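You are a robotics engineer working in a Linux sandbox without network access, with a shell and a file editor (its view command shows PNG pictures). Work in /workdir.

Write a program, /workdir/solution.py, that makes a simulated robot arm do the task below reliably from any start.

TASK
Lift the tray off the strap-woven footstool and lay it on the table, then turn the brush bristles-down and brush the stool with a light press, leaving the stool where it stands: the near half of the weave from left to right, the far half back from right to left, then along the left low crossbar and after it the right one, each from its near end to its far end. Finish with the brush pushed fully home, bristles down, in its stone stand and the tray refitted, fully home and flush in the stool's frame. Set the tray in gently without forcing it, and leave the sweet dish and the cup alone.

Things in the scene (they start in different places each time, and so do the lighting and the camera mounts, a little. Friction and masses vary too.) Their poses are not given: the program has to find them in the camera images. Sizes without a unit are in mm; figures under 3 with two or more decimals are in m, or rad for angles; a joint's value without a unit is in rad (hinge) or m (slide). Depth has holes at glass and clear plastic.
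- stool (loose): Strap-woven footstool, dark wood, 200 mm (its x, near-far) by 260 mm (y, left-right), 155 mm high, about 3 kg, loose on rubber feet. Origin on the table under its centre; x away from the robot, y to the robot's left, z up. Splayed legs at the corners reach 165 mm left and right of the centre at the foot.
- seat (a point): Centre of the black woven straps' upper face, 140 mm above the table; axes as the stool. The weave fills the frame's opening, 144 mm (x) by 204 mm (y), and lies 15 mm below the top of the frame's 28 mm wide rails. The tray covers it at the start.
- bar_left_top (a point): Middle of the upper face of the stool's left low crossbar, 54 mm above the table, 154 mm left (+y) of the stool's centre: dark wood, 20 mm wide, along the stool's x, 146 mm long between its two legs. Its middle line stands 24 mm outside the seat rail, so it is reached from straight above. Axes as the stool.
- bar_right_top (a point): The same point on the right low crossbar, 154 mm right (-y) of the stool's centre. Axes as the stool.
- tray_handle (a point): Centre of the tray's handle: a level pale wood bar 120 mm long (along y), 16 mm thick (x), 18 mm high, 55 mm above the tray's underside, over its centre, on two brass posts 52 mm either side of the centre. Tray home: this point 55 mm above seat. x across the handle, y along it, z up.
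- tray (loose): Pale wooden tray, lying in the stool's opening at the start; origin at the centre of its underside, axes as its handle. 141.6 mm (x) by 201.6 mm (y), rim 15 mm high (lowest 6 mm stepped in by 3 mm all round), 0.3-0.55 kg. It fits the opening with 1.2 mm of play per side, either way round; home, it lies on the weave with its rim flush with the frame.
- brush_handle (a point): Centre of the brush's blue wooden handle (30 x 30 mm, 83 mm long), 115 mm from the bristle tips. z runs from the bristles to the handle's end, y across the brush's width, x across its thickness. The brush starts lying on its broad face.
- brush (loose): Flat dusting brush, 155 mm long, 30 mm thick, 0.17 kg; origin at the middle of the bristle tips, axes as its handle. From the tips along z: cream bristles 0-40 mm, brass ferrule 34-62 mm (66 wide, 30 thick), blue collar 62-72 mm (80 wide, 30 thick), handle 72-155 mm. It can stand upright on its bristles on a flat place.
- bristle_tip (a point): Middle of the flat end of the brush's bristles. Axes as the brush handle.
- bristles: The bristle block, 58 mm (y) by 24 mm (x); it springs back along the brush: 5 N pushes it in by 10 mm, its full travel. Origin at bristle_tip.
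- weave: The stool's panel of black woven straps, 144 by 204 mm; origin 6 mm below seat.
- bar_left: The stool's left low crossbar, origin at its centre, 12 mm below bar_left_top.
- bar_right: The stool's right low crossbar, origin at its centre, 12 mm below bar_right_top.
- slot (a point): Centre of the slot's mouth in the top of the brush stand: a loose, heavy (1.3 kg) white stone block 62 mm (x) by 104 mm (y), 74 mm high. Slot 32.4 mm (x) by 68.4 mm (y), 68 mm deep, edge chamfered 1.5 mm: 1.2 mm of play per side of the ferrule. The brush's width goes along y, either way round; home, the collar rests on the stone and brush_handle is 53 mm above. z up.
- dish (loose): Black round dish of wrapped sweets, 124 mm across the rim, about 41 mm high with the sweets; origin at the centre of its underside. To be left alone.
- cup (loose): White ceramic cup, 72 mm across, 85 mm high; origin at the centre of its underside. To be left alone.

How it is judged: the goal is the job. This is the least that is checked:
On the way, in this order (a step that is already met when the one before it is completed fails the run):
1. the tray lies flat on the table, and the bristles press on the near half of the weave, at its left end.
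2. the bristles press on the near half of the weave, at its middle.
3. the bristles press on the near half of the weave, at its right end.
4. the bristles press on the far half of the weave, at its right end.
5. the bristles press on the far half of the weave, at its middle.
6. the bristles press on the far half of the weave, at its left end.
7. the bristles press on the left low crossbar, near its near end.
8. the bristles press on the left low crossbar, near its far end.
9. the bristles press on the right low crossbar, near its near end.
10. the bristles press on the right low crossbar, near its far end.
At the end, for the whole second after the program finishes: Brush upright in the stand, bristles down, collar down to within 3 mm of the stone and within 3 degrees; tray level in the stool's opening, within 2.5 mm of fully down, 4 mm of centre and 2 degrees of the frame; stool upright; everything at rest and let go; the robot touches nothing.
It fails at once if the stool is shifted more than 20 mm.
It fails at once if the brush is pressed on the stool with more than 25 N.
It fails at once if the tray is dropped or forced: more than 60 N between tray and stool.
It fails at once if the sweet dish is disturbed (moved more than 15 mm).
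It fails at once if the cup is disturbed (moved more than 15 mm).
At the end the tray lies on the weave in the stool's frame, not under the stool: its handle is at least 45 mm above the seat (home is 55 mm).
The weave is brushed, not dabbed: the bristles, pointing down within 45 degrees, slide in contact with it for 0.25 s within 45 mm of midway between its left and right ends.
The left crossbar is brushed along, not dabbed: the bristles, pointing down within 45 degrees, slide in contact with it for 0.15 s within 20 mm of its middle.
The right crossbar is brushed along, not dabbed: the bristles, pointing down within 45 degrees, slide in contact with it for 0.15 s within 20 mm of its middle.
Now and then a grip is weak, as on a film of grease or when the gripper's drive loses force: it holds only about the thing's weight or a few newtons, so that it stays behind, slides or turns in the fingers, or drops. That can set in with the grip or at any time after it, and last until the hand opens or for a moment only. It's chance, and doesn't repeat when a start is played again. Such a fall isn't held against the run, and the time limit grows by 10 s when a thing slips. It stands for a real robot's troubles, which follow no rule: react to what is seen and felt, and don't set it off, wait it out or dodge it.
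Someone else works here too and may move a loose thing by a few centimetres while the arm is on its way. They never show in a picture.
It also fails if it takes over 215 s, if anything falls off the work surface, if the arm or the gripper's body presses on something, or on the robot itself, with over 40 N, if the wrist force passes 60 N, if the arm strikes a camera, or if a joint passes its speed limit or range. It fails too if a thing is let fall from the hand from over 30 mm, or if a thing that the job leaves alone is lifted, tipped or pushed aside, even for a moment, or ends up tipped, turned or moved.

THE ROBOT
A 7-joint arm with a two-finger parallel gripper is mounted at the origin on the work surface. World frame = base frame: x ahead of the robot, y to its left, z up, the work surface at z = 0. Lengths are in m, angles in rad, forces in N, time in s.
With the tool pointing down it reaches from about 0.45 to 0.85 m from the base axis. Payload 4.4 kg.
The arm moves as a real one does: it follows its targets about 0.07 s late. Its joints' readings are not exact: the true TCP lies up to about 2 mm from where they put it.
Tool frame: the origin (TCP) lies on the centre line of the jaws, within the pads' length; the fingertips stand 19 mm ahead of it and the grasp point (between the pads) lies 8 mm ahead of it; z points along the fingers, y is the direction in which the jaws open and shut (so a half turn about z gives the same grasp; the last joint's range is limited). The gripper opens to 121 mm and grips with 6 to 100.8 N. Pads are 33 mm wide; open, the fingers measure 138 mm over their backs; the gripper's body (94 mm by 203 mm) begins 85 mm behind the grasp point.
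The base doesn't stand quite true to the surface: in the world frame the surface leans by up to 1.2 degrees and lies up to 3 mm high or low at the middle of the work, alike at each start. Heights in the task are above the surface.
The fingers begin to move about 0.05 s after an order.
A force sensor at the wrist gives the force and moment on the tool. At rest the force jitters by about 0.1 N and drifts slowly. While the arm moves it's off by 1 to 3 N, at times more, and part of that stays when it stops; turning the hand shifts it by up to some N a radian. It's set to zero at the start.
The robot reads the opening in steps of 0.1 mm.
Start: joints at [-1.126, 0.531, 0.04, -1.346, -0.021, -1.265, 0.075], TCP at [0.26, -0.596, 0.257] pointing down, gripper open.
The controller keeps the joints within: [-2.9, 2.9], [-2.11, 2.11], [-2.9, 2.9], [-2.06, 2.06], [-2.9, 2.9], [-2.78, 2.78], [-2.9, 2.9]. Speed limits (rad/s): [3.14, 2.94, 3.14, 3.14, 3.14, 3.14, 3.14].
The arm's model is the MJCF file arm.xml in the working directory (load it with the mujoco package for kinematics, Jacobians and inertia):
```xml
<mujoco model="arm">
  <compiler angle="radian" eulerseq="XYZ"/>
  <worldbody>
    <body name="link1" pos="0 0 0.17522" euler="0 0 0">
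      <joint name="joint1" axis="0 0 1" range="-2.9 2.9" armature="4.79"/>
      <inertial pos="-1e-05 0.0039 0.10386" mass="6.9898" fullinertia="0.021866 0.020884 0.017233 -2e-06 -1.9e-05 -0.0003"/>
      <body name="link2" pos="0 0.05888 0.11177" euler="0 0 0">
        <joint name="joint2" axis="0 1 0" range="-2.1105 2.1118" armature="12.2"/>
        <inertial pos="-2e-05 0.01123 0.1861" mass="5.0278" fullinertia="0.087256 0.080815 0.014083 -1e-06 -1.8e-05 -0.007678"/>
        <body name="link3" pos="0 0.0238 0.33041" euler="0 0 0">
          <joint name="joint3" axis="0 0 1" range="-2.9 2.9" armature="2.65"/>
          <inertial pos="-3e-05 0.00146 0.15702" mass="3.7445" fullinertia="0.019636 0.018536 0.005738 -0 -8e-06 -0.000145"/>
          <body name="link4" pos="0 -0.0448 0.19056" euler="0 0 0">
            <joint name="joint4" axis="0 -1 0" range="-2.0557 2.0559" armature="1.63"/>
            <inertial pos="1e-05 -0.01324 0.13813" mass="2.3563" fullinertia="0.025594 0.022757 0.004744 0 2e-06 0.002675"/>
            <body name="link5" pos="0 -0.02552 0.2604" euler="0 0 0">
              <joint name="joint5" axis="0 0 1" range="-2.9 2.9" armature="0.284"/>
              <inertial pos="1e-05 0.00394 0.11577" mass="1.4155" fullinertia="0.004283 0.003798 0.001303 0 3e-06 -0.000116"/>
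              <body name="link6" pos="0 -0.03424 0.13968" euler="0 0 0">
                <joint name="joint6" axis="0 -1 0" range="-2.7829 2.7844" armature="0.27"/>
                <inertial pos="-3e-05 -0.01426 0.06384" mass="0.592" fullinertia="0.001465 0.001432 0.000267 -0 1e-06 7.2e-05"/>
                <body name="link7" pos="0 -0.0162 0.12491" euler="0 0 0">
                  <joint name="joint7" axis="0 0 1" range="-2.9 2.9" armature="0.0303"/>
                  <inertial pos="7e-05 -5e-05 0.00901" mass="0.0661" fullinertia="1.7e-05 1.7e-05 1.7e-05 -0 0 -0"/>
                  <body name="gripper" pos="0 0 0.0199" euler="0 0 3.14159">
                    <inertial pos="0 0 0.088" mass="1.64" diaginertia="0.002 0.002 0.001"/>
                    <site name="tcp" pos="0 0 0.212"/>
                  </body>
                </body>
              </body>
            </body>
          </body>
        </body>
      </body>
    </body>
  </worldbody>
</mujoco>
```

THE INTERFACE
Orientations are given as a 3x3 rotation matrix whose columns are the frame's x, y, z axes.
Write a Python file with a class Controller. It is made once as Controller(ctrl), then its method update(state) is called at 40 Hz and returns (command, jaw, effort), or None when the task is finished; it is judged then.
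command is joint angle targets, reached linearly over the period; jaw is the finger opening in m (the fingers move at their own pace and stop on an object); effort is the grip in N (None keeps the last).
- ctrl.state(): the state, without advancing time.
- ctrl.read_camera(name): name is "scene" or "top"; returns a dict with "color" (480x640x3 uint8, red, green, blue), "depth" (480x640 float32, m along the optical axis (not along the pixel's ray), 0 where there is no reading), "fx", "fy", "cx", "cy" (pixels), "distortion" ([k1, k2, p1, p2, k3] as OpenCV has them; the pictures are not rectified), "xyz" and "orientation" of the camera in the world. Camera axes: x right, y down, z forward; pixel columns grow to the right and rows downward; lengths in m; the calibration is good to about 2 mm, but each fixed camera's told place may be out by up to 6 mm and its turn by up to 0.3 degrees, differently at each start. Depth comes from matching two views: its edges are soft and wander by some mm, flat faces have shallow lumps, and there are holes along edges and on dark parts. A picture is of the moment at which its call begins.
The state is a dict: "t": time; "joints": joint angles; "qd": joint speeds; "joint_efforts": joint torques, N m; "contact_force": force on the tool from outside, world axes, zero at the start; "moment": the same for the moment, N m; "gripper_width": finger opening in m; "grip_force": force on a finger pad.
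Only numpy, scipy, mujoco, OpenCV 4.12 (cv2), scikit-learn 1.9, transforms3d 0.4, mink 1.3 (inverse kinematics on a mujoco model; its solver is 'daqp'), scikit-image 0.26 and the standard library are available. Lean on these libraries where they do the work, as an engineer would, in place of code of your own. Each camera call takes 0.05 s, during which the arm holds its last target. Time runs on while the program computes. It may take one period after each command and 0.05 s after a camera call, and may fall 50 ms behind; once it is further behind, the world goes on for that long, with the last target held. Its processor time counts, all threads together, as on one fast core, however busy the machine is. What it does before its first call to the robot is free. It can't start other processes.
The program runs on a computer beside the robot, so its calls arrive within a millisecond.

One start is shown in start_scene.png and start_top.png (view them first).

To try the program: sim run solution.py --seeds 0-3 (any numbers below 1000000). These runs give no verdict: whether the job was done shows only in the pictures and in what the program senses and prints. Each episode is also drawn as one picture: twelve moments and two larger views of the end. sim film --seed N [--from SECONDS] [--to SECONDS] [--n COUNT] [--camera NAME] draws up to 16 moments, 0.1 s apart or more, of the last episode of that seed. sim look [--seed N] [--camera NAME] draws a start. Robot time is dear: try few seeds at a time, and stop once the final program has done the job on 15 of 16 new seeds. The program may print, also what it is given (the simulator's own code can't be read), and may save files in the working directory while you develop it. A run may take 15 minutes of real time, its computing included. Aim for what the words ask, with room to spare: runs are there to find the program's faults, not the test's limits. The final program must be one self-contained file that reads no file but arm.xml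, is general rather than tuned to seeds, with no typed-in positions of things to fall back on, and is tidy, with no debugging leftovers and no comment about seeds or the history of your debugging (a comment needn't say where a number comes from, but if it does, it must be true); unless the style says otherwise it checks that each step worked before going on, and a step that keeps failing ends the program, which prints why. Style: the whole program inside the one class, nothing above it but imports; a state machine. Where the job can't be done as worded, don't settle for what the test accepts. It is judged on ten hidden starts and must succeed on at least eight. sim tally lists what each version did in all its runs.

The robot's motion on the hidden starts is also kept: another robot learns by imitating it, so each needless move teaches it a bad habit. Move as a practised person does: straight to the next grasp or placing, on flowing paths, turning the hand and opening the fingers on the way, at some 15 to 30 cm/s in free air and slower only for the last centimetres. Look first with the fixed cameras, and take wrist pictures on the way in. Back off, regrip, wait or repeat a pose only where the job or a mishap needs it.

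View /workdir/start_scene.png

View /workdir/start_top.png

```bash
cd /workdir; ls -la; cat arm.xml | head -5; sim --help; sim run --help; sim film --help; sim look --help; nproc; python -V
```

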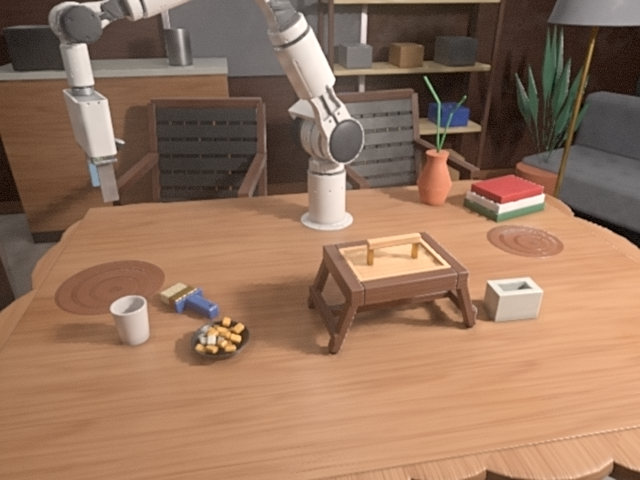

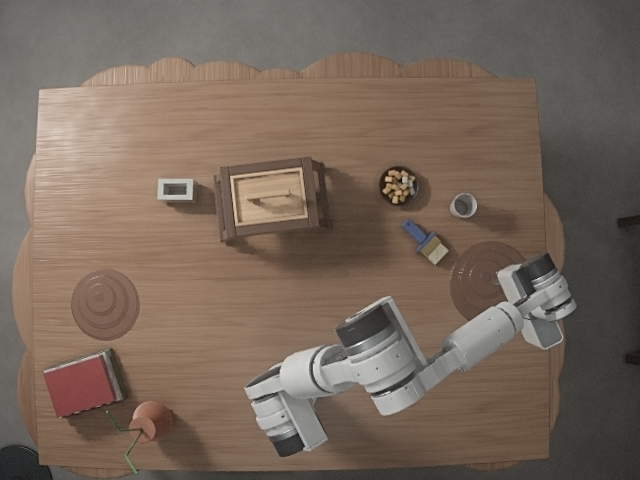

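```text
total 800
drwxr-xr-x  3 agent agent   4096 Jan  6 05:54 .
drwxr-xr-x 23 root  root    4096 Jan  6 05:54 ..
-rw-r--r--  1 agent agent   2417 Jan  1  1970 arm.xml
drwxr-xr-x  2 agent agent   4096 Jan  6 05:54 pics
-rw-r--r--  1 agent agent 414088 Jan  1  1970 start_scene.png
-rw-r--r--  1 agent agent 382724 Jan  1  1970 start_top.png
<mujoco model="arm">
  <compiler angle="radian" eulerseq="XYZ"/>
  <worldbody>
    <body name="link1" pos="0 0 0.17522" euler="0 0 0">
      <joint name="joint1" axis="0 0 1" range="-2.9 2.9" armature="4.79"/>
usage: sim [-h] {run,look,film,tally} ...

positional arguments:
  {run,look,film,tally}

options:
  -h, --help            show this help message and exit
usage: sim run [-h] [--seeds SEEDS] [--film] program

positional arguments:
  program

options:
  -h, --help     show this help message and exit
  --seeds SEEDS
  --film
usage: sim film [-h] [--seed SEED] [--from START] [--to STOP] [--n N]
                [--camera CAMERA]

options:
  -h, --help       show this help message and exit
  --seed SEED
  --from START
  --to STOP
  --n N
  --camera CAMERA
usage: sim look [-h] [--seed SEED] [--camera CAMERA]

options:
  -h, --help       show this help message and exit
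  --seed SEED
  --camera CAMERA
4
Python 3.13.15
```

```bash
cd /workdir; mkdir -p dev data; cat > dev/cap.py <<'E'
import numpy as np, pickle, time, os
class Controller:
    def __init__(s, ctrl):
        s.c=ctrl
    def update(s, st):
        d={'st':st}
        for n in ('scene','top'):
            d[n]=[s.c.read_camera(n) for _ in range(3)]
        k=len(os.listdir('/workdir/data'))
        pickle.dump(d,open(f'/workdir/data/c{k}.pkl','wb'))
        print(k,st)
        for n in ('scene','top'):
            print({a:b for a,b in d[n][0].items() if a not in('color','depth')})
        return None
E
time sim run dev/cap.py --seeds 0-1; ls data pics; sim tally
```

```text
seed 0: ran (1.6 s)
  peaks (forces smoothed over 0.04 s; joint_speed as a share of its limit): {'wrist_N': 0.03, 'joint_speed': 0.0}
  printed:
    0 {'t': 0.0, 'joints': array([-1.12572142,  0.53120743,  0.04036503, -1.34648446, -0.02128027,
           -1.26502122,  0.07540768]), 'qd': array([-0.00060869, -0.00011316, -0.00023729, -0.00019282,  0.000232  ,
            0.00156447,  0.00045327]), 'joint_efforts': array([ 6.01318416e-01, -4.95656630e+01, -1.85070628e+00,  1.67841050e+01,
           -9.87888679e-01,  1.65981237e-02,  1.09304702e-02]), 'contact_force': array([0., 0., 0.]), 'moment': array([-0.00195024, -0.00126149, -0.00293348]), 'grip_force': 0.0, 'gripper_width': 0.121119}
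    {'fx': 484.3650687721764, 'fy': 484.3650687721764, 'cx': 322.32163897702577, 'cy': 246.71102003934524, 'distortion': array([0.00052509, 0.        , 0.        , 0.        , 0.        ]), 'xyz': array([ 1.44815602, -0.29257964,  0.64984801]), 'orientation': array([[ 0.17511027,  0.45914274, -0.87093303],
           [ 0.98454393, -0.07887149,  0.15637308],
           [ 0.00310578, -0.88485436, -0.46585741]])}
    {'fx': 632.5683363601627, 'fy': 632.5683363601627, 'cx': 325.2785166470649, 'cy': 228.95657036403847, 'distortion': array([-0.20059987,  0.        ,  0.        ,  0.        ,  0.        ]), 'xyz': array([ 0.34623897, -0.11144112,  1.9127649 ]), 'orientation': array([[ 1.11053226e-02, -9.97210474e-01,  7.38101788e-02],
           [-9.99936949e-01, -1.11978588e-02, -8.39988388e-04],
           [ 1.66416118e-03, -7.37961967e-02, -9.97271955e-01]])}
seed 1: ran (1.6 s)
  peaks (forces smoothed over 0.04 s; joint_speed as a share of its limit): {'wrist_N': 0.03, 'joint_speed': 0.0}
  printed:
    1 {'t': 0.0, 'joints': array([-1.12571649,  0.53121195,  0.04035814, -1.34648938, -0.02127888,
           -1.26500816,  0.07539792]), 'qd': array([-0.00052139,  0.00010853,  0.00090165,  0.00032361,  0.00030693,
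            0.00111134,  0.0006243 ]), 'joint_efforts': array([ 6.02881647e-01, -4.95540310e+01, -1.84511439e+00,  1.67979515e+01,
           -9.77527111e-01,  2.10655967e-02,  1.07483456e-02]), 'contact_force': array([0., 0., 0.]), 'moment': array([ 0.00289478, -0.00662313,  0.00195952]), 'grip_force': 0.0, 'gripper_width': 0.121119}
    {'fx': 484.3650687721764, 'fy': 484.3650687721764, 'cx': 322.32163897702577, 'cy': 246.71102003934524, 'distortion': array([0.00052509, 0.        , 0.        , 0.        , 0.        ]), 'xyz': array([ 1.43231485, -0.2718307 ,  0.65048723]), 'orientation': array([[ 0.1717137 ,  0.48109375, -0.85968786],
           [ 0.98491858, -0.10262295,  0.13929795],
           [-0.02120834, -0.87064191, -0.49145994]])}
    {'fx': 632.5683363601627, 'fy': 632.5683363601627, 'cx': 325.2785166470649, 'cy': 228.95657036403847, 'distortion': array([-0.20059987,  0.        ,  0.        ,  0.        ,  0.        ]), 'xyz': array([ 0.34532966, -0.09079476,  1.89463035]), 'orientation': array([[ 0.01452599, -0.9969482 ,  0.07670255],
           [-0.99975728, -0.01575201, -0.01540336],
           [ 0.01656457, -0.07646018, -0.99693503]])}
2 run
data:
c0.pkl
c1.pkl

pics:
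version 1, dev/cap.py: 2 runs, on seeds 0-1; peak wrist force 0 N, highest fall 0 mm, largest shift of a thing to be left alone 0 mm
The program as it stands hasn't run.

real	0m12.286s
user	0m0.043s
sys	0m0.000s
```

```bash
cd /workdir; sim run dev/cap.py --seeds 2-11 | grep -c ran; cat > dev/v.py <<'E'
import pickle,numpy as np,cv2
D=[pickle.load(open(f'data/c{k}.pkl','rb')) for k in range(12)]
for n in('top','scene'):
    ims=[d[n][0]['color'][...,::-1] for d in D]
    cv2.imwrite(f'dev/{n}.png',np.vstack([np.hstack(ims[i*3:i*3+3]) for i in range(4)]))
E
python dev/v.py; sim look --seed 0 --camera foo; ls pics
```

View /workdir/dev/top.png

View /workdir/dev/scene.png

```text
10
refused: cameras: scene, top
```

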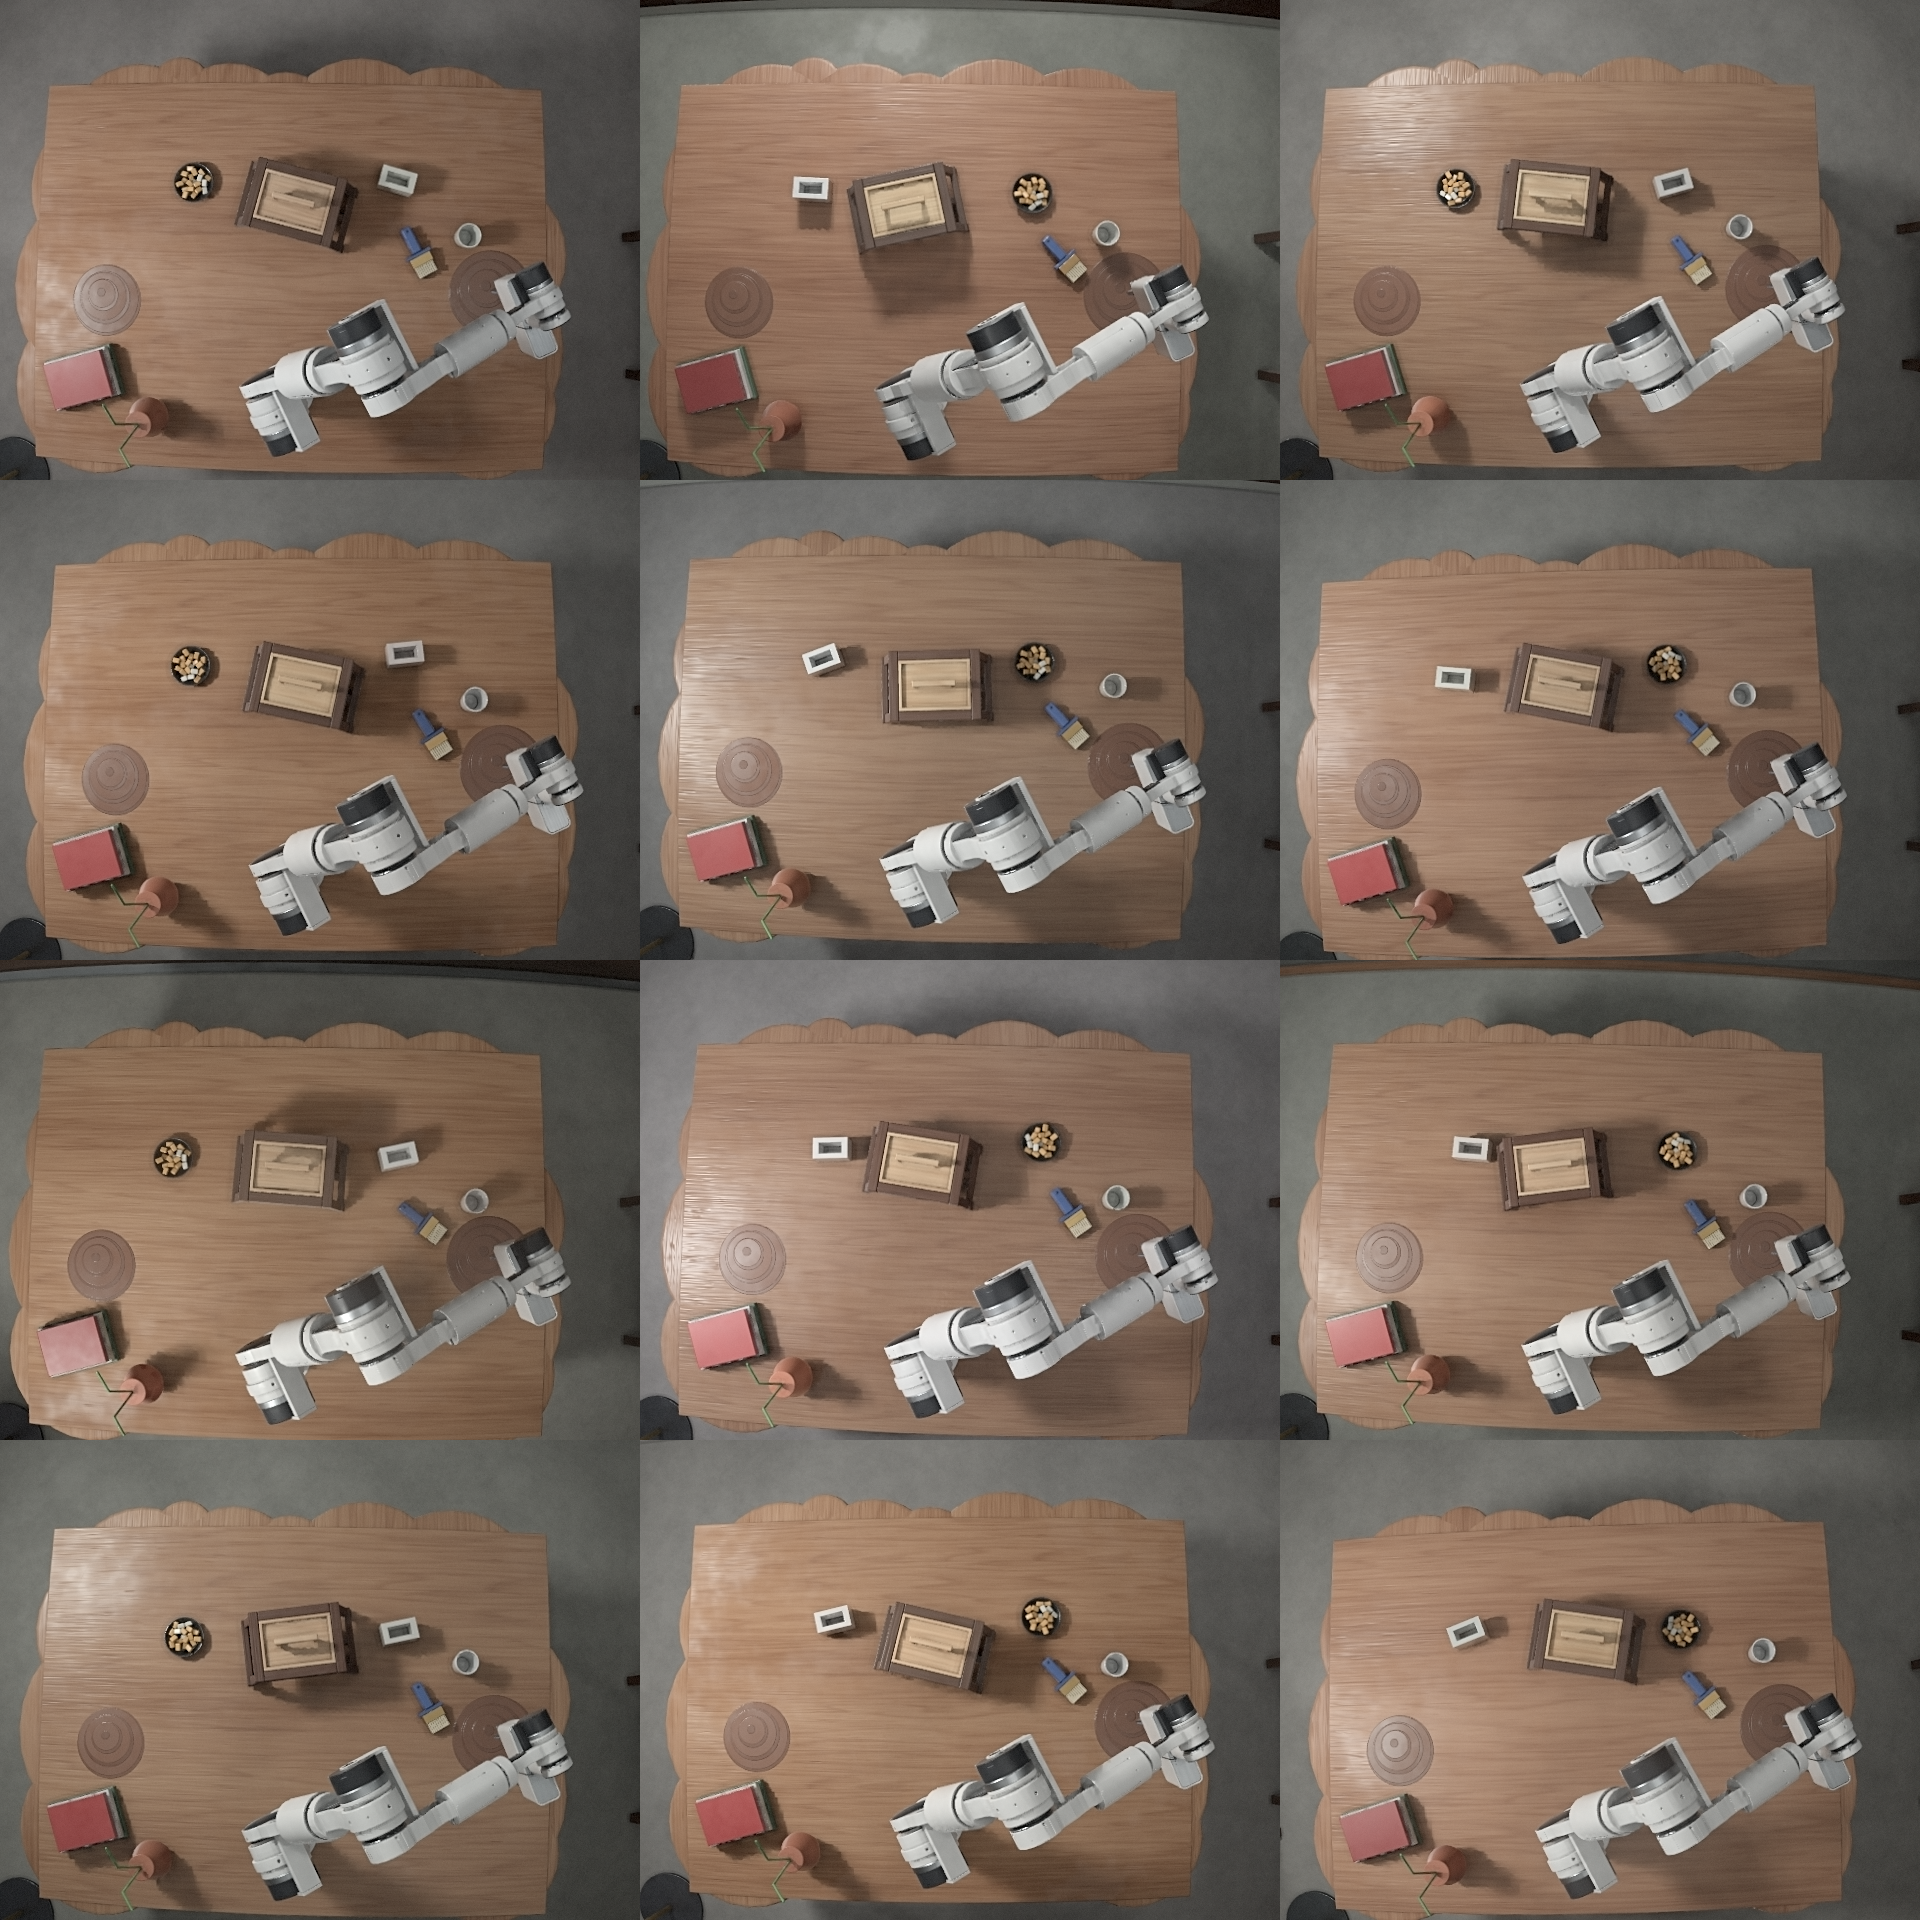

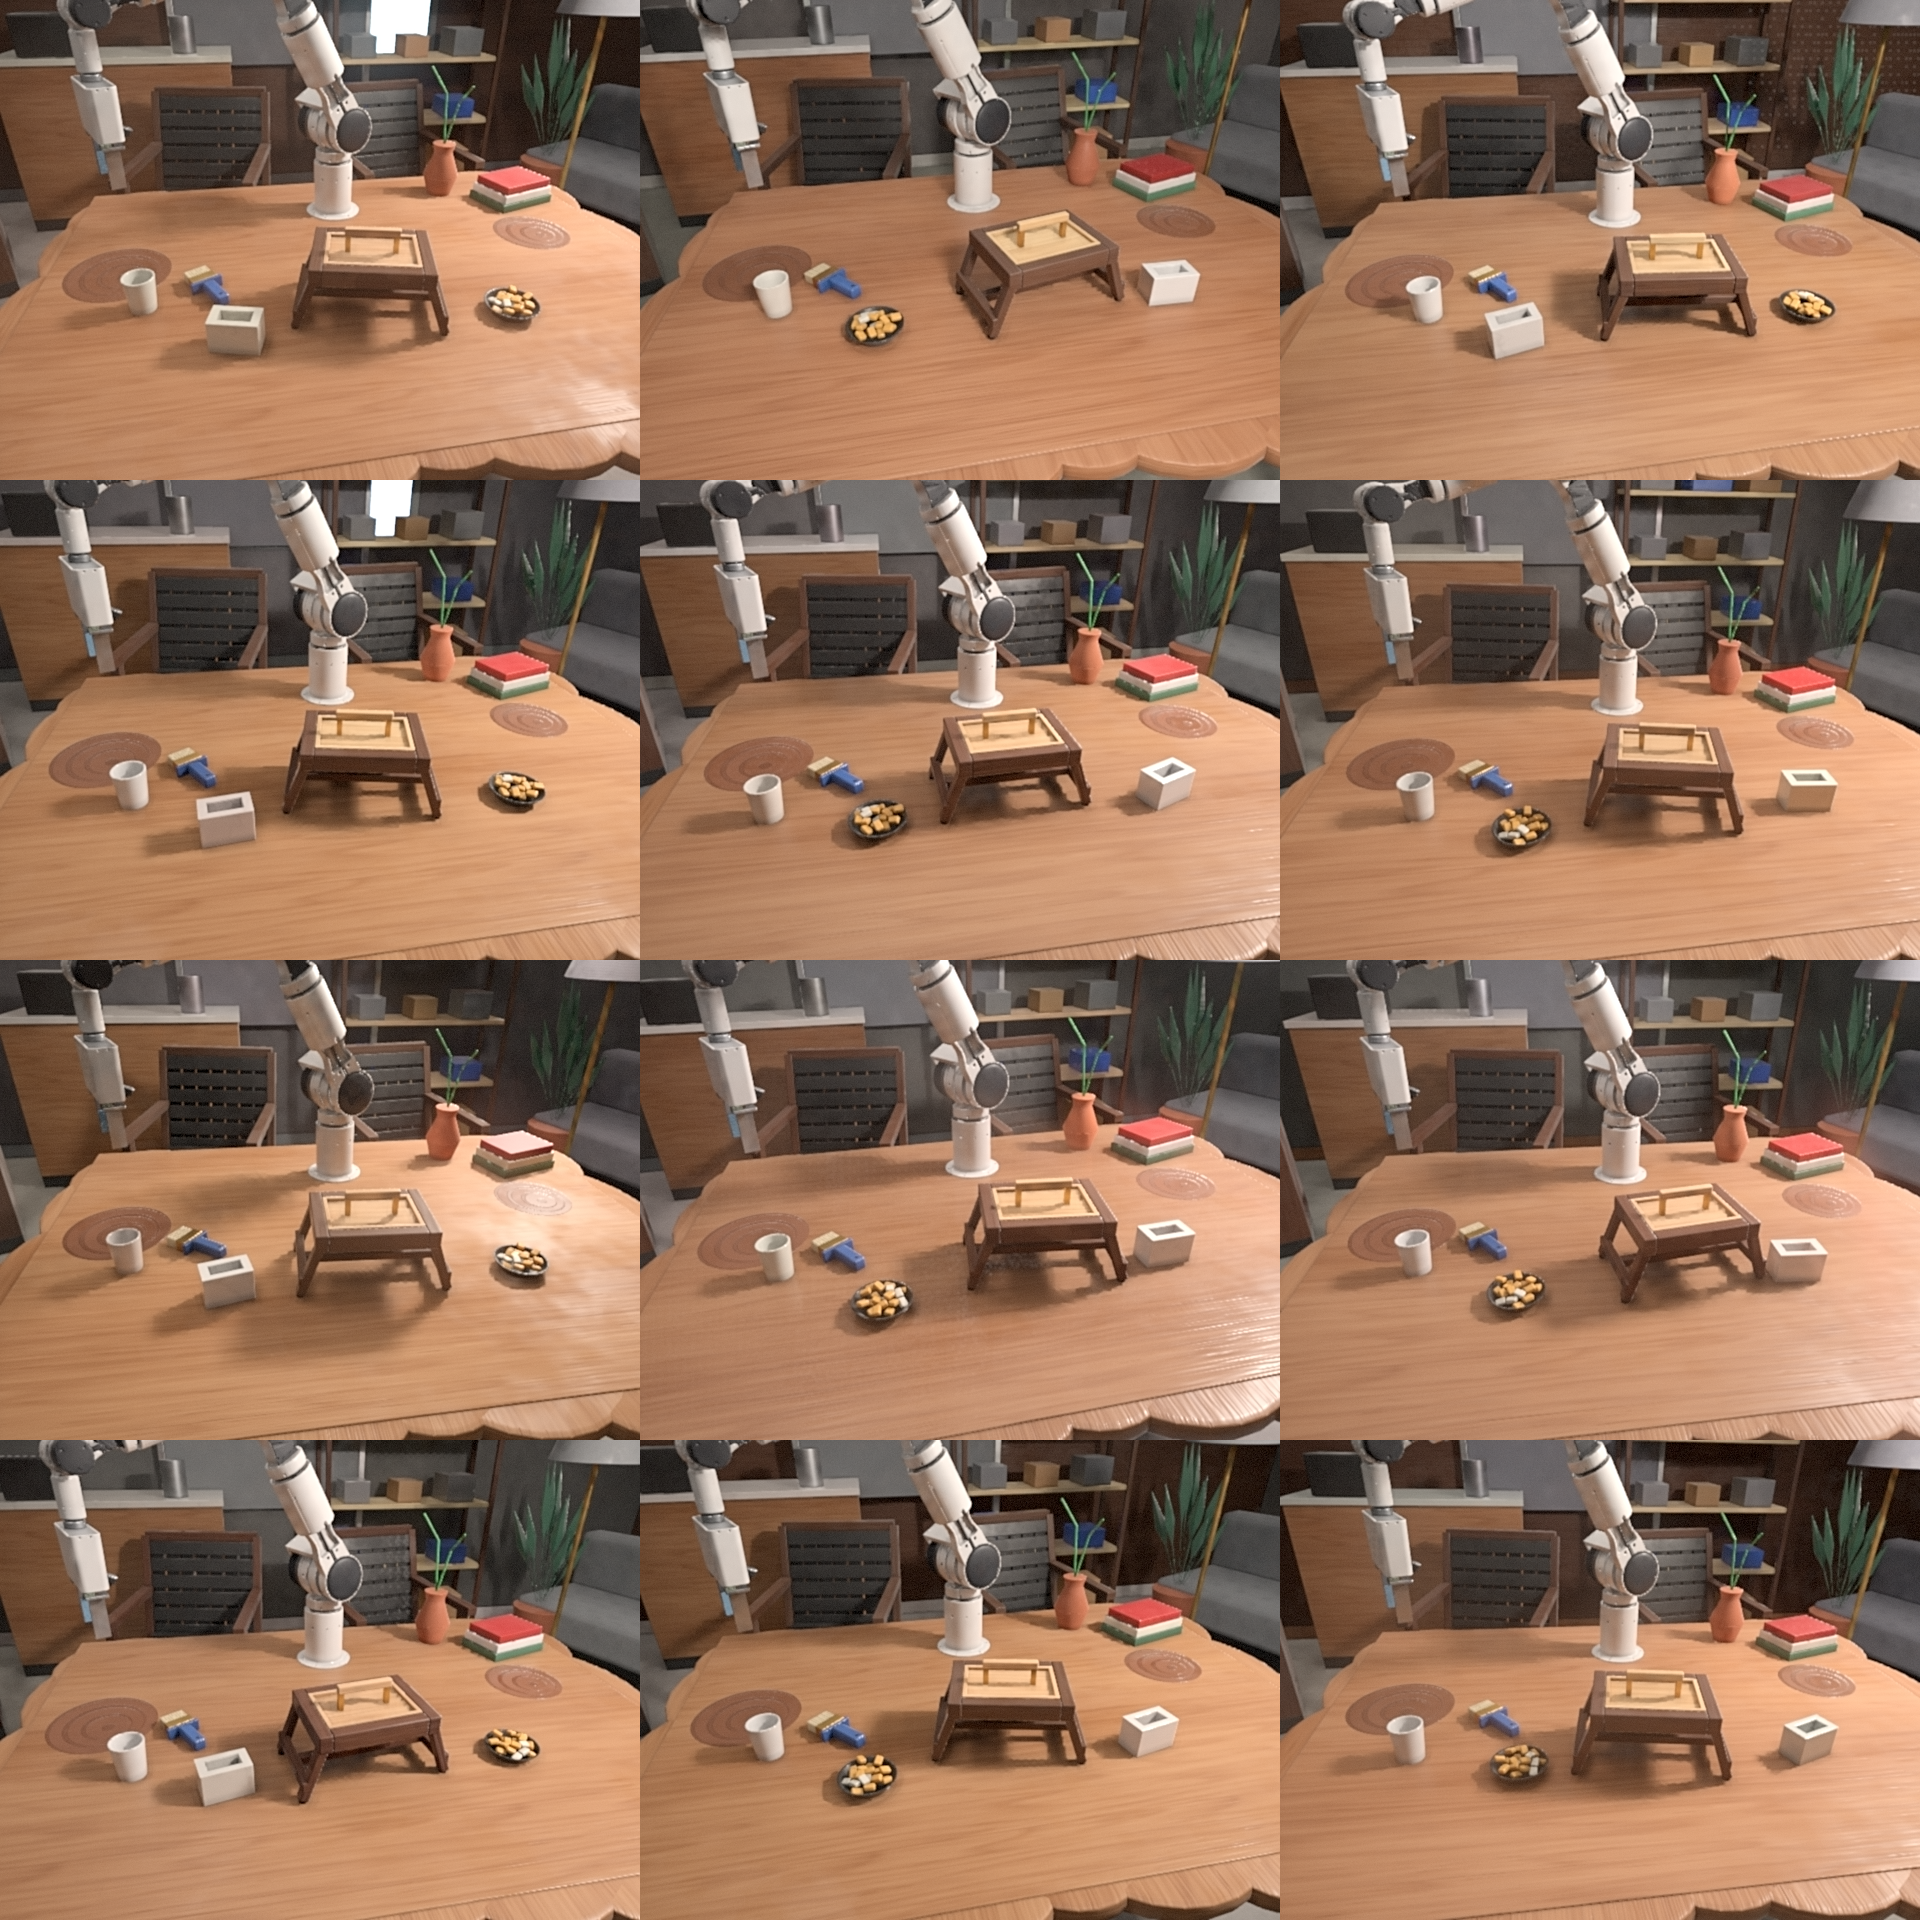

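```bash
cd /workdir; cat > dev/u.py <<'E'
import pickle,numpy as np,cv2
def load(k): return pickle.load(open(f'/workdir/data/c{k}.pkl','rb'))
def cloud(c):
    K=np.array([[c['fx'],0,c['cx']],[0,c['fy'],c['cy']],[0,0,1]])
    u,v=np.meshgrid(np.arange(640.),np.arange(480.))
    n=cv2.undistortPoints(np.stack([u,v],-1).reshape(-1,1,2),K,c['distortion']).reshape(480,640,2)
    r=np.dstack([n,np.ones((480,640))])
    return (r*c['depth'][...,None])@c['orientation'].T+c['xyz'], c['depth']>0
E
cat > dev/v2.py <<'E'
from u import *
rows=[]
for k in (0,1):
  d=load(k)
  for n,(x0,x1,y0,y1) in(('top',(140,500,130,300)),('scene',(100,560,190,380))):
    c=d[n][0];P,ok=cloud(c)
    m=ok&(abs(P[...,2])<.02)&(P[...,0]>.25)&(P[...,0]<.9)&(abs(P[...,1])<.6)
    for _ in range(3):
        A=np.c_[P[m][:,:2]-[.6,0],np.ones(m.sum())];co=np.linalg.lstsq(A,P[m][:,2],rcond=None)[0]
        h=P[...,2]-(P[...,:2]-[.6,0])@co[:2]-co[2]; m&=abs(h)<.008
    dd=d[n][1]['depth']-c['depth']
    print(k,n,co,h[m].std(),dd[m&(d[n][1]['depth']>0)].std())
    im=cv2.applyColorMap(np.clip((h+.02)/.23*255,0,255).astype('u1'),cv2.COLORMAP_TURBO);im[~ok]=0
    if k==0:
      for I in (c['color'][...,::-1],im):
        rows.append(cv2.resize(I[y0:y1,x0:x1],(1380,int(1380*(y1-y0)/(x1-x0))),interpolation=cv2.INTER_CUBIC if I is not im else 0))
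cv2.imwrite('a.png',np.vstack(rows[:2]));cv2.imwrite('b.png',np.vstack(rows[2:]))
for k in range(12):
  d=load(k);o=[]
  for n in('top','scene'):
    c=d[n][0];P,ok=cloud(c)
    m=ok&(abs(P[...,2])<.03)&(P[...,0]>.25)&(P[...,0]<.9)&(abs(P[...,1])<.6)
    for _ in range(4):
        A=np.c_[P[m][:,:2]-[.6,0],np.ones(m.sum())];co=np.linalg.lstsq(A,P[m][:,2],rcond=None)[0]
        h=P[...,2]-(P[...,:2]-[.6,0])@co[:2]-co[2]; m&=abs(h)<.008
    o+=list(co*1000)
  print(k,np.round(o,1))
E
cd dev; python v2.py
```

View /workdir/dev/a.png

View /workdir/dev/b.png

```text
0 top [-0.01566292 -0.00214909 -0.00379552] 0.004090110876308466 0.0070630154
0 scene [-0.01793522  0.00187562  0.00296741] 0.0020617949189175844 0.0035541777
1 top [-0.01786884  0.00299703  0.00233805] 0.004102531552729463 0.0067954906
1 scene [-0.01397774  0.00040548 -0.00824484] 0.002058205596231655 0.003325677
0 [-16.3  -2.4  -3.7 -18.    1.9   3. ]
1 [-18.3   2.8   2.5 -14.3   0.4  -8.2]
2 [-15.5  -0.8  -3.3 -17.6  -4.5   0.2]
3 [-15.6  -1.6   3.  -17.7   1.8  -0.4]
4 [-16.   -7.2  -0.  -14.7  -2.9  -3. ]
5 [-16.2  -1.7  -8.7 -19.5  -2.3   4.3]
6 [-12.7  -4.4   4.4 -14.4  -0.3  -3.5]
7 [-10.9  -3.3  -0.5 -19.6  -0.7   0.3]
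8 [-16.2  -3.7  -6.2 -13.   -5.7  -8.3]
9 [-13.7  -2.6  -8.8 -16.    2.2  -0.9]
10 [-20.   -3.3  -5.3 -18.2  -2.6  -2.6]
11 [-19.2   0.9  -1.9 -14.5   1.3   2.3]
```

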